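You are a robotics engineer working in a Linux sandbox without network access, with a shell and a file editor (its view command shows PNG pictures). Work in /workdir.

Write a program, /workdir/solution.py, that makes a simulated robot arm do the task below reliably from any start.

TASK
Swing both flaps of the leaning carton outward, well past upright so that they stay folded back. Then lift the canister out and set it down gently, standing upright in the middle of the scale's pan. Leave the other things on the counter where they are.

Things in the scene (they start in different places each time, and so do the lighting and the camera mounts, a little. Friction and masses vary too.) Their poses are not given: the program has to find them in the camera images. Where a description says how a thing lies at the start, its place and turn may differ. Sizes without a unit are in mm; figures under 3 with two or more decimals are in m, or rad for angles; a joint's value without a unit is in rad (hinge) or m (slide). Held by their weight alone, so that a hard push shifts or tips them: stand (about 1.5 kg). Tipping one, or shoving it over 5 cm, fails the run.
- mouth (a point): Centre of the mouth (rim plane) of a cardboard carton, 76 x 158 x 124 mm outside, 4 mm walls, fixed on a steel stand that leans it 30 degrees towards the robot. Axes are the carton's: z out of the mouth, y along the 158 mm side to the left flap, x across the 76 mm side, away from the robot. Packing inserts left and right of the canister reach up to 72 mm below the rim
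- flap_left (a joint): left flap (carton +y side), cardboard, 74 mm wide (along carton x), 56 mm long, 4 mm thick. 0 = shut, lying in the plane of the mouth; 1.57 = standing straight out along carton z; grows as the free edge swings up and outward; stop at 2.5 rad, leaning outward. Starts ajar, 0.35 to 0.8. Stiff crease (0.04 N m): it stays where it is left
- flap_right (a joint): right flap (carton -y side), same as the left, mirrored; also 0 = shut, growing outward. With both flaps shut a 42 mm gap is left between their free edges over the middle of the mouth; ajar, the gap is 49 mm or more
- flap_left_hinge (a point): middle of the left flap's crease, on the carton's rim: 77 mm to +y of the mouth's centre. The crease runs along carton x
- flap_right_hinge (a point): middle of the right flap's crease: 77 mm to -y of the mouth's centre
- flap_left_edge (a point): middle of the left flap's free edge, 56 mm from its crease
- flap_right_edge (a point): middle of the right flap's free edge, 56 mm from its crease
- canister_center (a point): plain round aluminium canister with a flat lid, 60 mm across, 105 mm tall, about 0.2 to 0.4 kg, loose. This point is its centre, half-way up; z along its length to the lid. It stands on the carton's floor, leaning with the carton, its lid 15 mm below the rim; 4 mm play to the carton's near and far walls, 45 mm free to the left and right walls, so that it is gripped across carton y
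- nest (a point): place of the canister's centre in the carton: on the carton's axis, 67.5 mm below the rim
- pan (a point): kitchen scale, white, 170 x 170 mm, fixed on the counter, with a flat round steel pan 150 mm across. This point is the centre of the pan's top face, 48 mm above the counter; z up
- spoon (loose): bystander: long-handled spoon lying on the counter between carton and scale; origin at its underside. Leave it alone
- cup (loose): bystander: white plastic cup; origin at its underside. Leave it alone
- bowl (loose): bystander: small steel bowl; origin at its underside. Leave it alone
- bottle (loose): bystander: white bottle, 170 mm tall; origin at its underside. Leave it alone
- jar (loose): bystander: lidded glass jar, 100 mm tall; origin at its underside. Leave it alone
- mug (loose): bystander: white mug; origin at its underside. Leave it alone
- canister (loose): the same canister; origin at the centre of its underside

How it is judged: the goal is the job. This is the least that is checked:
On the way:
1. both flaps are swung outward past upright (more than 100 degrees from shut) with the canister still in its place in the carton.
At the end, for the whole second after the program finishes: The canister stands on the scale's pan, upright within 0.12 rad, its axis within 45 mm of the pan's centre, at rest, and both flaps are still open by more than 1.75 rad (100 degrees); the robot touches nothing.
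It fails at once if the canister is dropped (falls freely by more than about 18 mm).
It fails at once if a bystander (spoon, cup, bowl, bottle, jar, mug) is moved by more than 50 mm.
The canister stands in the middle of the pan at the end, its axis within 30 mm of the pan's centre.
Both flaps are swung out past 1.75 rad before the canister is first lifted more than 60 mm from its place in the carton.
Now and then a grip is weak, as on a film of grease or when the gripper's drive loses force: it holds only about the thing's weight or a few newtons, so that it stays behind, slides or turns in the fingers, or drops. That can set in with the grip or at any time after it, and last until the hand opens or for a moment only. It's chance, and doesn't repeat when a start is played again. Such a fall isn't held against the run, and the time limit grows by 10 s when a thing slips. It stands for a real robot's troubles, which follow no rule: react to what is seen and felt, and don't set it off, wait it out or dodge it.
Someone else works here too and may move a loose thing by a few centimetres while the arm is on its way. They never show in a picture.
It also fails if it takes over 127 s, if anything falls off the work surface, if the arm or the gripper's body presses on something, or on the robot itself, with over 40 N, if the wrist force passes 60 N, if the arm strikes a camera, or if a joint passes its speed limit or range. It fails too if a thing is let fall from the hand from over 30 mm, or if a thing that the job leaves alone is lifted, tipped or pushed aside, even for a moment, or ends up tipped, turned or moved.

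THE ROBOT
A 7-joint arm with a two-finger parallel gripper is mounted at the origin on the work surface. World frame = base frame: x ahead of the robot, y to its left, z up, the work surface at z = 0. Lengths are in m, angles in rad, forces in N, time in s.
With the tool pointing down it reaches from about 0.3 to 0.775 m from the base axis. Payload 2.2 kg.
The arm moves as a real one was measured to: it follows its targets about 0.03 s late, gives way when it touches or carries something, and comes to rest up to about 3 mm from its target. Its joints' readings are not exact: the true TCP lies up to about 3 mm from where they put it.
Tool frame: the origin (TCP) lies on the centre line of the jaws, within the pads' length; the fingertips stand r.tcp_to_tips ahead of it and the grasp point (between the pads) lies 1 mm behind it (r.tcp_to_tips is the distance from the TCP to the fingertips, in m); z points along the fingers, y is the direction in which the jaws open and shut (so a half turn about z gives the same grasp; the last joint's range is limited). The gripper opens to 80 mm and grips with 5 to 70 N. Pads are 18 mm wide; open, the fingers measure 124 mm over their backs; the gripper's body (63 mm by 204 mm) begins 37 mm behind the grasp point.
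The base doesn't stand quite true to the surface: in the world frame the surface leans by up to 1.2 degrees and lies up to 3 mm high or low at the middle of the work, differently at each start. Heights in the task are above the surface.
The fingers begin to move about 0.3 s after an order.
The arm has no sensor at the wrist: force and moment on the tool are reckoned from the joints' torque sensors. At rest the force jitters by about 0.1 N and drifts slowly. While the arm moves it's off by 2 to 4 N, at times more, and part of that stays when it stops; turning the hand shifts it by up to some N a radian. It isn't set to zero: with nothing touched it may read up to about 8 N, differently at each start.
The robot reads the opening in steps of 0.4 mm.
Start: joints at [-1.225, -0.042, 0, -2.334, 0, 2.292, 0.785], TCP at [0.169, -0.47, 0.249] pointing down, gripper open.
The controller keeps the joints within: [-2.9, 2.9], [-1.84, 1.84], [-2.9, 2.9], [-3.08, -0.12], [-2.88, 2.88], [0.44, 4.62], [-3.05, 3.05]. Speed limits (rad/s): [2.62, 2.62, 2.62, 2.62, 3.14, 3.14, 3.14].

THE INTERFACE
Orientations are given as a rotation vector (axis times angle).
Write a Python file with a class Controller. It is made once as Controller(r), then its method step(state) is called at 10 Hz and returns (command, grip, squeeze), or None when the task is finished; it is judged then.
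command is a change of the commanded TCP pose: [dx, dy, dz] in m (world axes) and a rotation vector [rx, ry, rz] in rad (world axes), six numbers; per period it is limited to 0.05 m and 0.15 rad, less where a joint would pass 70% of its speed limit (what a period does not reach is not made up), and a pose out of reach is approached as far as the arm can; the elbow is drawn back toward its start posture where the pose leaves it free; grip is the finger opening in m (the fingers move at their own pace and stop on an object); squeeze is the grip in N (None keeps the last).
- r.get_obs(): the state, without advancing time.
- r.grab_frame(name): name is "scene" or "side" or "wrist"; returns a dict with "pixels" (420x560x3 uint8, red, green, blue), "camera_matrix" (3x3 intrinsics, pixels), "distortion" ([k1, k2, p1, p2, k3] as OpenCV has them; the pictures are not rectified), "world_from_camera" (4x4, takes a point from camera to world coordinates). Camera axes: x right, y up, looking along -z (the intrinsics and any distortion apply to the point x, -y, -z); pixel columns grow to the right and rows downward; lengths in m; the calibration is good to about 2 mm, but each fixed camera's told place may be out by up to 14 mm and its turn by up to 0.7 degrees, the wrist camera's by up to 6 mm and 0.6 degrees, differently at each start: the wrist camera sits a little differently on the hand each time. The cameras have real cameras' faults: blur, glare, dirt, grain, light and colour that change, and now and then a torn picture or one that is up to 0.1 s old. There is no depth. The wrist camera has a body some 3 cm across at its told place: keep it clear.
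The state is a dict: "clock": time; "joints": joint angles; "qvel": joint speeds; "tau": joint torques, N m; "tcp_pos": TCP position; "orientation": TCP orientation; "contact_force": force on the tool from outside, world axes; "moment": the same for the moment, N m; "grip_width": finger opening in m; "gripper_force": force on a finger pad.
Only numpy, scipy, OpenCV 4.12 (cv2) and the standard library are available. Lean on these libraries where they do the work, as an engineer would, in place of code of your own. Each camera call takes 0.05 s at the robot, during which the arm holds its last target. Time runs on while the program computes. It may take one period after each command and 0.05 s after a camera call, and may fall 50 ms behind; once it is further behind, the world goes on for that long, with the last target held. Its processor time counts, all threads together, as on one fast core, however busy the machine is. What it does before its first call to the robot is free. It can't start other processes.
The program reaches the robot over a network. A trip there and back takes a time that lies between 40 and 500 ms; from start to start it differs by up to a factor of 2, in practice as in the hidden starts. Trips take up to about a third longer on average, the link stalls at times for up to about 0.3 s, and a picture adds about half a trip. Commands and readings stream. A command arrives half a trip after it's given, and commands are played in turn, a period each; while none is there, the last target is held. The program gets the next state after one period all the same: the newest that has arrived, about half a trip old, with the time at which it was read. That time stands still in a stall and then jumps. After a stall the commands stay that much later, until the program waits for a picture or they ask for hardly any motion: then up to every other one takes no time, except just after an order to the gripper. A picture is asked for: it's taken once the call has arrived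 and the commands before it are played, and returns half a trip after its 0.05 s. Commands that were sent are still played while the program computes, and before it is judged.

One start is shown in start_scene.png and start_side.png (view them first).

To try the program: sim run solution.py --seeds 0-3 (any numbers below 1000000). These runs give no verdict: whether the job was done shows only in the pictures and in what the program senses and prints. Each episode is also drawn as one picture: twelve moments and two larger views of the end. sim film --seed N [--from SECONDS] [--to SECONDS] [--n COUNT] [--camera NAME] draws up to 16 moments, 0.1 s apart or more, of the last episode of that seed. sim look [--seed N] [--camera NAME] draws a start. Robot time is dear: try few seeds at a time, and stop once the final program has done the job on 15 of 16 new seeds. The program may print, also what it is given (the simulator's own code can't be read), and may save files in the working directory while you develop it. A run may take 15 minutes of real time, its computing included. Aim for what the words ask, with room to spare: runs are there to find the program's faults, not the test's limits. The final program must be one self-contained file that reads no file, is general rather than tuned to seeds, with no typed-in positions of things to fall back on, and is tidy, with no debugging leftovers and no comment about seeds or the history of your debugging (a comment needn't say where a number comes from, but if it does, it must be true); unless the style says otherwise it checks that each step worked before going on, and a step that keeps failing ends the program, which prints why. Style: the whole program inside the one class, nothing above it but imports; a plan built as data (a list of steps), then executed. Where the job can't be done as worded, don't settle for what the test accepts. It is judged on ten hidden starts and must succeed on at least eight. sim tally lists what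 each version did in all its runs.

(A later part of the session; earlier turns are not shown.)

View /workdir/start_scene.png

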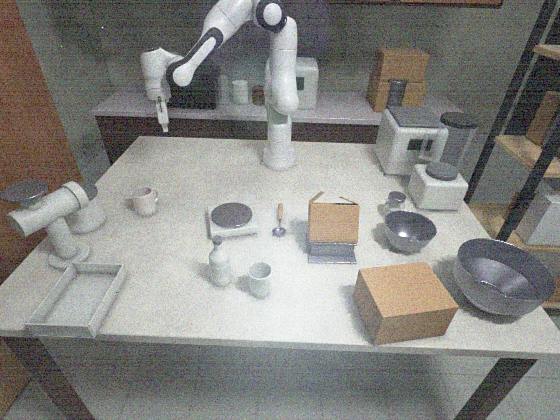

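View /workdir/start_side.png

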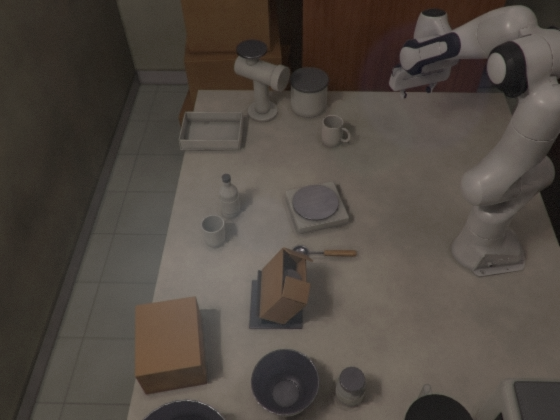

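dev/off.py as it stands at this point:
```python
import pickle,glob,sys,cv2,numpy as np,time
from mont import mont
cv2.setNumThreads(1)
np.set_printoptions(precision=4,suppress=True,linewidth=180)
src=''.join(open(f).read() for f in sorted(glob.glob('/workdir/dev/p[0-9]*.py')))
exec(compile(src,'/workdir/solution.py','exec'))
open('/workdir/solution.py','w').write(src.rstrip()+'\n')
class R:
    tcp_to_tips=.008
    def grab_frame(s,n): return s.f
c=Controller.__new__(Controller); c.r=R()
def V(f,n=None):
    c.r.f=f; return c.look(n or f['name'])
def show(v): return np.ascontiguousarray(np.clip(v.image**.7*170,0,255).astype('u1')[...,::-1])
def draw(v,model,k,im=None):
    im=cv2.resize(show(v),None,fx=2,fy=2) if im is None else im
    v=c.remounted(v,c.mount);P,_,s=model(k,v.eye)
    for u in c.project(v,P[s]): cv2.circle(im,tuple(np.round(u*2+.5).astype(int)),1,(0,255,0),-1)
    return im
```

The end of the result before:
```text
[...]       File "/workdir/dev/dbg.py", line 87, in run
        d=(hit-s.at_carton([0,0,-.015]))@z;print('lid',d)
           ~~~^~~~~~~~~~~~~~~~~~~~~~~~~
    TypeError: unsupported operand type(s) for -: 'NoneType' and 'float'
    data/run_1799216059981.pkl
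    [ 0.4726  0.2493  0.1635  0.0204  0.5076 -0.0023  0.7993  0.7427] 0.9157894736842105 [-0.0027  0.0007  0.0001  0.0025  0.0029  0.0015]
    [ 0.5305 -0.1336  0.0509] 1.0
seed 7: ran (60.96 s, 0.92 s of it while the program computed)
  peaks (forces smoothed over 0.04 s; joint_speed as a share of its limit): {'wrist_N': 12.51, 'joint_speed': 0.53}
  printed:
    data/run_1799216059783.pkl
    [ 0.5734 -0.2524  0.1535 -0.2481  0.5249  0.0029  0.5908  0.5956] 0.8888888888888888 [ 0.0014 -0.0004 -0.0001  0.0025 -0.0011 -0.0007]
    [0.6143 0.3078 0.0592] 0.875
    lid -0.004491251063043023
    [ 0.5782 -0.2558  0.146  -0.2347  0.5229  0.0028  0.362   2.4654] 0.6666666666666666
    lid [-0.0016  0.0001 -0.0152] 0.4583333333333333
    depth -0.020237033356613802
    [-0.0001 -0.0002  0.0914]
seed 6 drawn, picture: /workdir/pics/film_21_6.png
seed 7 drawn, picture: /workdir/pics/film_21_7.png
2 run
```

```bash
cd /workdir; cat > dev/lg.py <<'E'
from off import *
F,L=pickle.load(open(sys.argv[1],'rb'));tags=sys.argv[2].split(',');st=int(sys.argv[3])
k=F[-1]['vars']['carton'];A=c.carton_axes(k).inv()
for t,s,p in [l for l in L if l[0] in tags][::st]:
    if len(sys.argv)>4: A=Rotation.identity();k=k*0
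    print(t,'%.2f'%s['clock'],(A.apply(p-k[:3])*1e3).round(1),(A.apply(s['tcp_pos']-k[:3])*1e3).round(1),A.apply(s['contact_force']).round(1),round(s['grip_width']*1e3,1),round(s['gripper_force'],1),s['moment'].round(2))
mont([f['pixels'][...,::-1] for f in F[5:]],4,'dev/a.png')
E
python3 dev/lg.py data/run_1799216059981.pkl lid 2; python3 dev/lg.py data/run_1799216059783.pkl lid,flap,down,grip 3;python3 dev/lg.py data/run_1799216059783.pkl place 2 w
```

View /workdir/dev/a.png

```text
lid 13.87 [-3.3 -4.2 20.9] [-3.8 -6.1 68.2] [-2.9 -5.5  2. ] 0.4 0.0 [-0.31  1.07 -1.39]
lid 14.06 [-3.4 -4.1 18.9] [-4.4 -5.7 43.2] [-3.4 -4.   1.3] 0.4 0.0 [-0.26  1.   -1.17]
lid 14.29 [-3.4 -4.1 16.9] [-3.7 -5.7 22.4] [-3.3 -4.1  0.8] 0.4 0.0 [-0.26  1.04 -1.17]
lid 14.47 [-3.4 -4.1 14.9] [-3.5 -4.8 21.2] [-3.2 -3.6  1.6] 0.4 0.0 [-0.22  1.06 -1.12]
lid 14.59 [-3.5 -4.  12.9] [-3.5 -5.2 20.7] [-3.3 -3.6  2. ] 0.4 0.0 [-0.26  1.05 -1.14]
lid 14.88 [-3.5 -4.  10.9] [-3.6 -5.1 17.4] [-2.6 -4.   2.6] 0.4 0.0 [-0.35  0.83 -1.15]
lid 15.09 [-3.5 -4.   8.9] [-3.6 -5.2 16. ] [-2.7 -4.1  2.4] 0.4 0.0 [-0.33  0.92 -1.18]
lid 15.29 [-3.6 -4.   6.9] [-3.7 -5.1 13.8] [-2.7 -4.3  2.4] 0.4 0.0 [-0.32  0.87 -1.19]
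lid 15.46 [-3.6 -3.9  4.9] [-3.6 -5.1 12.2] [-2.4 -4.1  2.1] 0.4 0.0 [-0.33  0.85 -1.11]
lid 15.70 [-3.6 -3.9  2.9] [-3.7 -5.1  9.8] [-2.5 -3.6  2.2] 0.4 0.0 [-0.32  0.85 -1.05]
lid 15.88 [-3.7 -3.9  0.9] [-3.7 -5.   7.9] [-2.1 -3.5  1.3] 0.4 0.0 [-0.26  0.94 -0.99]
lid 16.10 [-3.7 -3.8 -1.1] [-3.8 -5.   5.8] [-3.1 -3.8  1.5] 0.4 0.0 [-0.23  1.01 -1.09]
lid 16.19 [-3.7 -3.8 -3.1] [-3.8 -5.   4.8] [-2.8 -4.2  1.8] 0.4 0.0 [-0.29  0.94 -1.15]
lid 16.50 [-3.8 -3.8 -5.1] [-3.8 -4.9  1.8] [-2.9 -4.4  1.7] 0.4 0.0 [-0.28  0.96 -1.19]
lid 16.68 [-3.8 -3.7 -7.1] [-3.9 -4.9  0. ] [-2.8 -4.1  1.6] 0.4 0.0 [-0.27  0.98 -1.16]
lid 16.89 [-3.8 -3.7 -9.1] [-3.9 -4.9 -2.2] [-2.8 -4.8  1.2] 0.4 0.0 [-0.27  1.04 -1.29]
lid 17.05 [ -3.9  -3.7 -11.1] [-3.9 -4.8 -3.7] [-2.8 -4.7  1.3] 0.4 0.0 [-0.26  1.07 -1.28]
lid 17.30 [ -3.9  -3.7 -13.1] [-3.9 -4.8 -6.2] [-3.5 -4.5  3. ] 0.4 1.0 [-0.25  1.15 -1.26]
lid 16.70 [-0.  -0.  16.5] [-0.9  0.9 65.9] [-4.3 -3.1  1.7] 0.4 0.0 [-0.16  1.41  0.16]
lid 17.02 [-0.  -0.  13.5] [-1.2  0.5 26.5] [-3.8 -4.1  0.6] 0.4 0.0 [-0.25  1.41  0.15]
lid 17.33 [-0.  -0.  10.5] [ 0.2  0.2 17.1] [-4.6 -3.4  1.2] 0.4 0.0 [-0.18  1.44  0.18]
lid 17.64 [-0.  -0.   7.5] [-0.5  0.3 14. ] [-3.4 -2.8  1.1] 0.4 0.0 [-0.1   1.32  0.13]
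lid 17.93 [-0.  -0.   4.5] [-0.4  0.2 11.4] [-4.3 -2.5  1.4] 0.4 0.0 [-0.07  1.42  0.19]
lid 18.23 [-0.  -0.   1.5] [-0.4  0.3  8.3] [-4.4 -3.3  2. ] 0.4 0.0 [-0.13  1.46  0.19]
lid 18.54 [-0.  -0.  -1.5] [-0.4  0.3  5.2] [-4.  -3.4  1.9] 0.4 0.0 [-0.13  1.42  0.18]
lid 18.82 [-0.  -0.  -4.5] [-0.4  0.2  2.5] [-3.8 -3.5  1.9] 0.4 0.0 [-0.14  1.41  0.18]
lid 19.05 [-0.  -0.  -7.5] [-0.4  0.2  0.1] [-4.5 -4.1  0.9] 0.4 0.0 [-0.25  1.44  0.14]
lid 19.44 [ -0.   -0.  -10.5] [-0.4  0.2 -3.8] [-3.9 -3.4  0.5] 0.4 0.0 [-0.2   1.35  0.14]
lid 19.71 [ -0.   -0.  -13.5] [-0.4  0.2 -6.5] [-4.6 -3.1  0.8] 0.4 0.0 [-0.15  1.42  0.16]
flap 19.99 [-0.  -0.  -7.2] [ 0.1  0.2 -7.3] [-5.7 -2.4  7.1] 0.4 3.1 [-0.    1.58  0.25]
flap 20.35 [-0.   9.2  7.9] [ 2.2 -0.1 -8.8] [-3.3 -2.2 11.2] 0.4 5.6 [-0.1   1.12  0.23]
flap 20.62 [ 0.  16.6  8.1] [ 1.2 -0.1 -7.9] [-3.9 -2.9 -1.3] 0.4 0.0 [-0.15  1.36  0.13]
flap 20.94 [-0.  18.  11.9] [ 0.9 11.6 10.2] [-3.9 -3.4  0.7] 0.4 0.0 [-0.2   1.4   0.18]
flap 21.22 [ 0.  21.7 19.7] [ 0.3 16.5  8.1] [-3.9 -4.5  1.8] 0.4 0.0 [-0.25  1.42  0.12]
flap 21.52 [-0.  28.4 29.9] [ 0.9 18.  11.6] [-3.9 -3.8  0.4] 0.4 0.0 [-0.23  1.4   0.13]
flap 21.82 [ 0.  38.6 40.7] [ 0.8 21.  19.1] [-3.5 -4.1 -1.1] 0.4 0.4 [-0.35  1.32  0.01]
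flap 22.02 [-0.  52.5 48.3] [ 0.9 25.2 26.4] [-3.5 -4.1 -1. ] 0.4 0.4 [-0.38  1.34 -0.01]
flap 22.43 [-0.  68.2 50. ] [ 1.  39.5 41. ] [-3.1 -4.4  0.1] 0.4 0.3 [-0.35  1.33  0.02]
flap 22.74 [-0.  82.  47.6] [ 0.9 54.3 48.4] [-3.3 -4.5  0.3] 0.4 0.5 [-0.44  1.33 -0.03]
flap 23.04 [-0.  91.9 42.6] [ 1.  70.1 49.9] [-3.1 -4.9  1.3] 0.4 0.5 [-0.43  1.35  0.01]
flap 23.33 [ 0.  97.4 38.1] [ 0.5 82.8 48.4] [-3.  -5.6 -0.5] 0.4 0.5 [-0.6   1.25 -0.04]
flap 23.62 [ 0.  99.1 36.3] [ 0.2 92.1 43.8] [-4.2 -4.3  0.4] 0.4 0.5 [-0.43  1.37  0.08]
flap 23.91 [-0.  91.4 56.3] [ 0.2 97.5 39.5] [-3.6 -4.   0.7] 0.4 0.4 [-0.32  1.26  0.1 ]
flap 24.23 [-0.  53.3 73. ] [ 0.3 99.1 37.8] [-4.3 -3.6  0.8] 0.4 0.3 [-0.27  1.39  0.15]
flap 24.55 [-0.   9.9 73. ] [ 2.1 88.5 61.1] [-4.1 -2.7 -0.2] 0.4 0.0 [-0.11  1.33  0.12]
flap 24.83 [-0. -0. 72.] [-1.6 45.8 74.1] [-3.8 -3.6 -0.2] 0.4 0.0 [-0.19  1.34  0.06]
flap 25.04 [ 0.   0.  57.7] [-0.2 15.2 74. ] [-4.2 -3.5  1. ] 0.4 0.0 [-0.2   1.44  0.15]
flap 25.45 [ 0.   0.  32.3] [-0.5  0.4 72.4] [-2.8 -2.6  2.9] 0.4 0.0 [-0.03  1.27  0.14]
flap 25.73 [ 0.  -1.3  8.1] [-1.   0.6 57.4] [-3.4 -3.5  1.9] 0.4 0.0 [-0.14  1.34  0.16]
flap 26.04 [ -0.  -15.6   8.1] [-1.1  0.5 30. ] [-4.1 -3.8  1.9] 0.4 0.0 [-0.17  1.45  0.16]
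flap 26.23 [ -0.  -17.    9.2] [-1.   0.3 13.3] [-4.8 -2.5  1.1] 0.4 0.0 [-0.04  1.47  0.21]
flap 26.62 [  0.  -19.1  14.3] [ -0.4 -17.3   9.2] [-3.4 -2.9  0.3] 0.4 0.0 [-0.16  1.29  0.09]
flap 26.94 [ -0.  -23.7  23.1] [  0.4 -17.1   9.6] [-3.5 -2.6 -0.3] 0.4 0.0 [-0.16  1.25  0.1 ]
flap 27.22 [  0.  -31.5  33.7] [  0.9 -19.4  13.9] [-3.1 -3.2 -0.6] 0.4 0.0 [-0.21  1.24  0.08]
flap 27.53 [  0.  -42.8  44.1] [  0.9 -23.6  23. ] [-4.5 -2.4 -1.3] 0.4 0.4 [-0.08  1.35  0.2 ]
flap 27.84 [ -0.  -57.9  49.4] [  0.9 -32.5  34.3] [-3.2 -2.8 -0.4] 0.4 0.3 [-0.13  1.25  0.15]
flap 28.14 [  0.  -73.2  49.8] [  0.8 -44.4  44.5] [-3.6 -2.3  0.4] 0.4 0.4 [0.01 1.3  0.22]
flap 28.44 [ -0.  -85.8  46.1] [  0.2 -59.4  49.9] [-3.1 -2.  -0.4] 0.4 0.4 [-0.01  1.17  0.21]
flap 28.75 [  0.  -94.2  40.9] [ -0.3 -74.7  50.7] [-4.1 -0.9  1. ] 0.4 0.5 [0.17 1.3  0.3 ]
flap 29.04 [  0.  -98.3  37.1] [ -0.2 -86.6  46.9] [-4.3 -1.5  1.8] 0.4 0.5 [0.02 1.37 0.21]
flap 29.34 [  0.  -98.2  38.7] [ -0.1 -94.2  41.7] [-3.5 -2.4  2.2] 0.4 0.5 [-0.04  1.32  0.16]
flap 29.64 [  0.  -86.1  70.2] [ -0.  -97.8  38.3] [-4.2 -2.2  2.4] 0.4 0.4 [-0.03  1.39  0.17]
flap 29.93 [ -0.  -36.3  73. ] [  0.6 -98.1  38.7] [-4.4 -2.7 -0.1] 0.4 0.0 [-0.08  1.41  0.16]
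flap 30.23 [-0.  -2.5 73. ] [  2.3 -84.5  72.2] [-4.3 -3.9  2.6] 0.4 0.0 [-0.24  1.4   0.07]
down 34.88 [-1.6  0.1 46.7] [-1.3  0.5 53.4] [-2.4 -0.9  0.7] 80.2 0.0 [0.15 1.02 0.03]
down 35.17 [-1.6  0.1 22.3] [-1.3  0.5 53.4] [-2.2 -1.8  0.7] 80.2 0.0 [ 0.12  1.06 -0.05]
down 35.38 [-1.6  0.1  2.4] [-2.6  0.5 49.2] [-2.  -1.6  2.5] 80.2 0.0 [ 0.11  0.94 -0.05]
down 35.72 [-1.6  0.1 -1.2] [-3.   0.4 21.4] [-2.3 -0.8  1.6] 80.2 0.0 [0.2  0.94 0.08]
down 36.02 [-1.6  0.1 -4.2] [-2.5  0.3  1.7] [-2.7 -0.6  0.7] 80.2 0.0 [0.18 1.02 0.07]
down 36.38 [-1.6  0.1 -7.2] [-2.3  0.4 -1.4] [-2.6 -0.6  1.4] 80.2 0.0 [0.2  1.01 0.08]
down 36.65 [ -1.6   0.1 -10.2] [-2.1  0.4 -3.8] [-2.3 -1.2  1.6] 80.2 0.0 [0.17 0.96 0.05]
down 36.99 [ -1.6   0.1 -13.2] [-2.2  0.3 -7.4] [-2.5 -0.7  1.7] 80.2 0.0 [0.2  0.98 0.08]
down 37.28 [ -1.6   0.1 -16.2] [ -2.2   0.3 -10.3] [-2.  -1.2  0.9] 80.2 0.0 [ 0.15  0.95 -0.01]
down 37.55 [ -1.6   0.1 -19.2] [ -2.2   0.3 -12.9] [-1.9 -0.4  1.3] 80.2 0.0 [0.22 0.91 0.09]
down 37.88 [ -1.6   0.1 -22.2] [ -2.2   0.4 -16.2] [-1.7 -0.8  0.3] 80.2 0.0 [0.15 0.99 0.01]
down 38.17 [ -1.6   0.1 -25.2] [ -2.1   0.5 -19.1] [-2.3 -0.1  0.8] 80.2 0.0 [0.22 0.97 0.09]
down 38.48 [ -1.6   0.1 -28.2] [ -2.    0.6 -22. ] [-2.3 -1.2  2.5] 80.2 0.0 [0.22 0.97 0.1 ]
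down 38.78 [ -1.6   0.1 -31.2] [ -1.7   0.9 -24.1] [-1.4 -0.1  4.2] 80.2 0.0 [0.25 0.87 0.09]
down 39.08 [ -1.6   0.1 -34.2] [ -1.5   0.5 -26.3] [-2.  -0.1  7. ] 80.2 0.0 [0.54 0.91 0.22]
down 39.38 [ -1.2   0.2 -30.8] [ -0.5   0.  -28.2] [-1.7 -1.5  9.6] 80.2 0.0 [0.58 0.79 0.14]
grip 39.66 [ -0.9   0.2 -26.4] [  0.9   0.  -29.5] [-0.8 -1.2 13.7] 80.2 0.0 [0.53 0.58 0.01]
grip 39.98 [ -0.9   0.2 -26.4] [  1.1  -0.2 -29.4] [-1.1 -0.6  2.6] 80.2 0.0 [0.18 0.77 0.07]
grip 40.30 [ -0.9   0.2 -26.4] [ -0.5   0.2 -27.1] [-1.5 -0.2  0.9] 80.2 0.0 [0.24 0.89 0.08]
grip 40.52 [ -0.9   0.2 -26.4] [ -0.4   0.1 -27.1] [-1.2 -0.   0.6] 71.5 0.0 [0.22 0.89 0.06]
grip 40.83 [ -0.9   0.2 -25.3] [ -0.4   0.4 -27. ] [-0.6 -0.  -0.6] 59.3 60.0 [0.2  0.8  0.06]
grip 43.08 [ -0.9   0.2 -10. ] [ -0.3   0.4 -27. ] [-0.6 -0.3 -1.8] 59.3 60.0 [0.16 0.74 0.03]
grip 43.28 [-0.9  0.2 19.6] [ -0.3   0.4 -26.7] [-1.1 -0.4 -2.6] 59.3 60.0 [0.17 0.81 0.04]
grip 43.67 [-0.9  0.2 55.7] [-0.4  0.  -3.6] [-3.7  0.4 -3.1] 59.3 60.0 [0.25 1.34 0.13]
grip 43.96 [-0.9  0.2 88.6] [-0.3  0.2 11.1] [-4.   0.2 -4.1] 59.3 60.0 [0.29 1.37 0.11]
grip 44.27 [ -0.9   0.2 109.4] [-0.4  0.3 52. ] [-1.9 -0.8 -2.4] 59.3 60.0 [ 0.21  1.09 -0.02]
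place 49.52 [614.3 307.8 183.2] [614.5 307.4 182.1] [-1.  -0.3 -2.7] 59.3 60.0 [-0.02  0.19  0.04]
place 51.47 [614.3 307.8 181.2] [614.5 307.8 184.2] [-1.5 -0.6 -2.2] 59.3 60.0 [-0.06  0.19  0.02]
place 51.68 [614.3 307.8 179.2] [614.5 307.8 184.1] [-1.2 -0.7 -2. ] 59.3 60.0 [-0.03  0.18  0.02]
place 51.87 [614.3 307.8 177.2] [613.8 307.4 182.7] [-1.1 -0.4 -1.9] 59.3 60.0 [-0.03  0.16  0.02]
place 52.07 [614.3 307.8 175.2] [613.8 307.5 180.8] [-1.5 -1.2 -1.7] 59.3 60.0 [-0.07  0.18  0.  ]
place 52.26 [614.3 307.8 173.2] [613.9 307.5 179.3] [-1.6 -1.3 -1.6] 59.3 60.0 [-0.06  0.22  0.02]
place 52.48 [614.3 307.8 171.2] [613.8 307.5 177.2] [-1.8 -1.3 -1.3] 59.3 60.0 [-0.09  0.2   0.01]
place 52.67 [614.3 307.8 169.2] [613.9 307.5 175.3] [-2.1 -0.9 -1.9] 59.3 60.0 [-0.05  0.26  0.06]
place 52.88 [614.3 307.8 167.2] [613.8 307.5 173.1] [-2.2 -0.8 -2.6] 59.3 60.0 [-0.06  0.27  0.04]
place 53.05 [614.3 307.8 165.2] [613.8 307.5 171.4] [-1.9 -0.5 -2.5] 59.3 60.0 [-0.05  0.3   0.07]
place 53.27 [614.3 307.8 163.2] [613.8 307.5 169.3] [-2.6 -0.5 -2.1] 59.3 60.0 [0.01 0.35 0.1 ]
place 53.48 [614.3 307.8 161.2] [613.8 307.5 167.2] [-2.9 -0.1 -1.7] 59.3 60.0 [0.05 0.35 0.13]
place 53.65 [614.3 307.8 159.2] [613.8 307.5 165.5] [-3.  -0.1 -0.9] 59.3 60.0 [0.08 0.32 0.11]
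place 53.86 [614.3 307.8 157.2] [613.8 307.5 163.4] [-3.3  0.1 -1.2] 59.3 60.0 [0.09 0.36 0.12]
place 54.07 [614.3 307.8 155.2] [613.8 307.5 161.3] [-3.3 -0.  -0.8] 59.3 60.0 [0.08 0.35 0.13]
place 54.24 [614.3 307.8 153.2] [613.8 307.5 159.5] [-2.9 -0.1 -1.4] 59.3 60.0 [0.07 0.31 0.1 ]
place 54.40 [614.3 307.8 151.2] [613.8 307.5 158. ] [-2.5 -0.5 -1.2] 59.3 60.0 [0.03 0.28 0.09]
place 54.67 [614.3 307.8 149.2] [613.8 307.5 155.2] [-3.1 -0.5 -1.4] 59.3 60.0 [0.04 0.34 0.12]
place 54.82 [614.3 307.8 147.2] [613.8 307.5 153.8] [-3.1 -0.4 -2.5] 59.3 60.0 [0.01 0.4  0.12]
place 55.07 [614.3 307.8 145.2] [613.8 307.5 151.3] [-2.7 -0.2 -2.8] 59.3 60.0 [-0.01  0.39  0.1 ]
place 55.27 [614.3 307.8 143.2] [614.  307.5 150.8] [-2.9 -0.7 -0.3] 59.3 60.0 [-0.08  0.47  0.1 ]
place 55.39 [614.3 307.8 141.2] [614.  307.5 150.8] [-3.4 -0.7  1.8] 59.3 60.0 [-0.13  0.56  0.11]
place 55.68 [614.2 307.7 145.9] [614.3 307.5 150.6] [-4.  -1.1  6.5] 59.3 60.0 [-0.16  0.69  0.12]
place 55.86 [614.2 307.5 150.6] [614.4 307.6 150.5] [-4.8 -2.   9.2] 59.3 60.0 [-0.23  0.83  0.12]
place 56.07 [614.2 307.5 150.6] [614.5 307.6 150.4] [-4.9 -2.  11.1] 59.3 60.0 [-0.28  0.92  0.11]
place 56.28 [614.2 307.5 150.6] [614.6 307.7 150.7] [-3.5 -1.   2. ] 59.3 60.0 [-0.11  0.59  0.12]
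place 56.47 [614.2 307.5 150.6] [614.6 307.7 150.8] [-2.5 -0.3 -1.8] 59.3 60.0 [-0.05  0.42  0.09]
place 56.67 [614.2 307.5 150.6] [614.6 307.7 150.8] [-2.6 -0.4 -1.6] 59.3 60.0 [-0.02  0.43  0.11]
place 56.84 [614.2 307.5 150.6] [614.8 307.7 151.4] [-2.7 -0.3 -0.6] 68.3 0.0 [-0.07  0.4   0.11]
place 56.95 [614.2 307.5 150.6] [614.8 307.8 151.7] [-2.7 -0.1 -0.9] 77.8 0.0 [-0.03  0.38  0.09]
```

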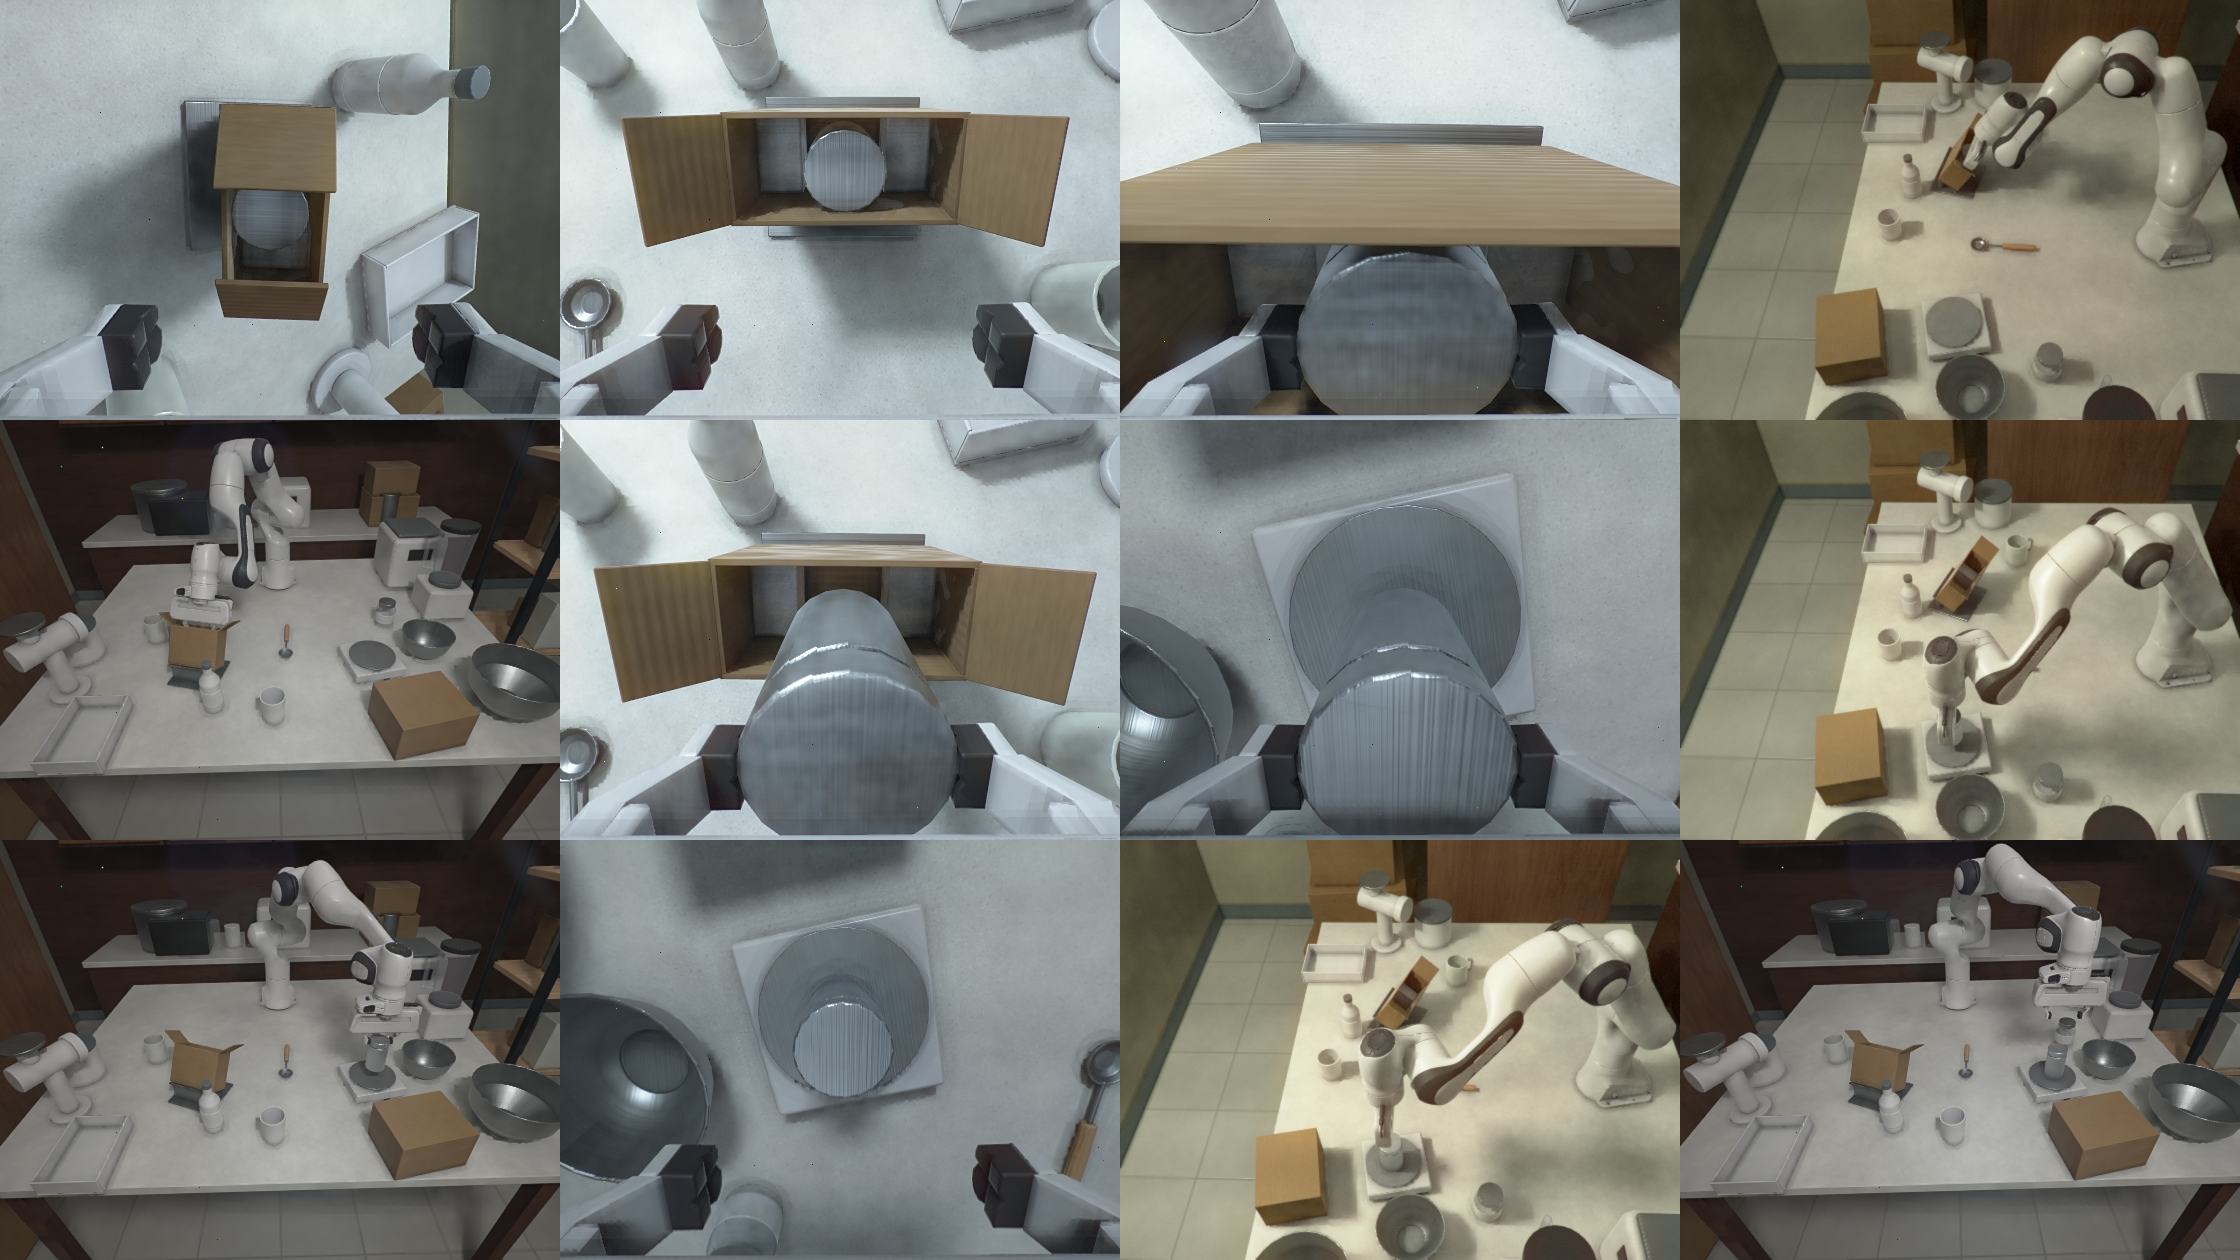

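```bash
cd /workdir; cat > dev/p5_can.py <<'E'
    # ---------------------------------------------------------- the canister
    # A canister is the array: lid centre x, y, z, tilt of its axis from z, heading of that tilt.

    @staticmethod
    def can_axes(can):
        """Rows: two directions across the canister, then its axis from base to lid."""
        (sin_t, sin_h), (cos_t, cos_h) = np.sin(can[3:5]), np.cos(can[3:5])
        return np.array([[cos_t * cos_h, cos_t * sin_h, -sin_t], [-sin_h, cos_h, 0],
                         [sin_t * cos_h, sin_t * sin_h, cos_t]])

    def lid_outline(self, can, eye):
        return self.circle(can[:3], self.can_axes(can), self.CAN_RADIUS)

    def can_outline(self, can, eye):
        """The rims of lid and base, the lid's seam and the two flanks."""
        axes = self.can_axes(can)
        x, y, z = axes @ (eye - can[:3])
        parts = []
        for depth, whole in ((0, z > 0), (self.LID_SEAM, False),
                             (self.CAN_HEIGHT, z < -self.CAN_HEIGHT)):
            centre = can[:3] - depth * axes[2]
            points, tangents, _ = self.circle(centre, axes, self.CAN_RADIUS)
            facing = np.sum((eye - points) * (points - centre), axis=1) > 0
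            parts.append((points, tangents, facing | whole))
        graze = np.arccos(min(self.CAN_RADIUS / np.hypot(x, y), 1))
        depths = np.linspace(0.05, 0.95, 20)[:, None] * self.CAN_HEIGHT
        for angle in np.arctan2(y, x) + np.array([-graze, graze]):
            rim = can[:3] + self.CAN_RADIUS * (np.cos(angle) * axes[0] + np.sin(angle) * axes[1])
            parts.append((rim - depths * axes[2], np.tile(axes[2], depths.shape),
                          np.full(len(depths), graze > 0)))
        return tuple(map(np.concatenate, zip(*parts)))

    def best_match(self, views, model, guess, *changes, reach=1.5):
        """Tries the guess with every combination of changes; returns the one that shows best."""
        trials = guess + np.array(list(itertools.product(*changes)))
        scores = 0
        for view in views:
            view = self.remounted(view, self.mount)
            points, tangents, seen = map(np.array, zip(*(model(t, view.eye) for t in trials)))
            scores += (seen * self.contrast(view, points, tangents, reach)).sum(1) / seen.sum(1)
        return trials[np.argmax(scores)]
E
sed -i 's/    CAN_RADIUS, CAN_HEIGHT, LID_DEPTH = .*/    CAN_RADIUS, CAN_HEIGHT = 0.030, 0.105\n    LID_DEPTH, LID_SEAM = 0.015, 0.014  # the lid below the rim; its seam below its top/' dev/p0_head.py
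cat > dev/t6.py <<'E'
from off import *
F,L=pickle.load(open('data/run_1799216059783.pkl','rb'));o=[]
f=F[6];v=V(f);c.mount=f['vars']['mount'];k0=k=f['vars']['carton'];print(k);k[6:]=2.45
S=np.array([.02,.02,.02,.2,.012,.012,.3,.3])
k,q=c.fit_edges([v],c.carton_outline,k,S/3,(10,6,3));print(k,q,c.carton_axes(k).inv().apply(k[:3]-k0[:3]),c.scan_flaps([v],k)[6:]);o.append(draw(v,c.carton_outline,k))
for i in (7,10,11):
    f=F[i];v=V(f);R_=Rotation.from_rotvec(f['st']['orientation']).inv()
    v.eye=R_.apply(v.eye-f['st']['tcp_pos']);v.axes=R_.as_matrix()@v.axes
    m=c.can_outline if i>7 else c.lid_outline
    h,q=c.fit_edges([v],m,np.array([0,0,-.01,np.pi,0]),np.array([.004,.003,.006,.1,0]),(14,8,4,3));print(h,q);o.append(draw(v,c.can_outline,h))
mont(o,2,'dev/a.png')
E
python3 dev/t6.py
```

View /workdir/dev/a.png

```text
[ 0.5755 -0.2529  0.1496 -0.2481  0.5249  0.0029  0.5908  0.5956]
[ 0.5788 -0.2555  0.1477 -0.2455  0.5208  0.0037  2.4788  2.3826] 0.7380952380952381 [ 0.0023 -0.0017 -0.0036] [2.53 2.41]
[ 0.0015 -0.0001 -0.0043  3.1447  0.    ] 0.8648648648648649
[ 0.0026 -0.0003 -0.0048  3.1418  0.    ] 0.8378378378378378
[-0.0025  0.0005 -0.0045  3.1895  0.    ] 0.3644859813084112
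```

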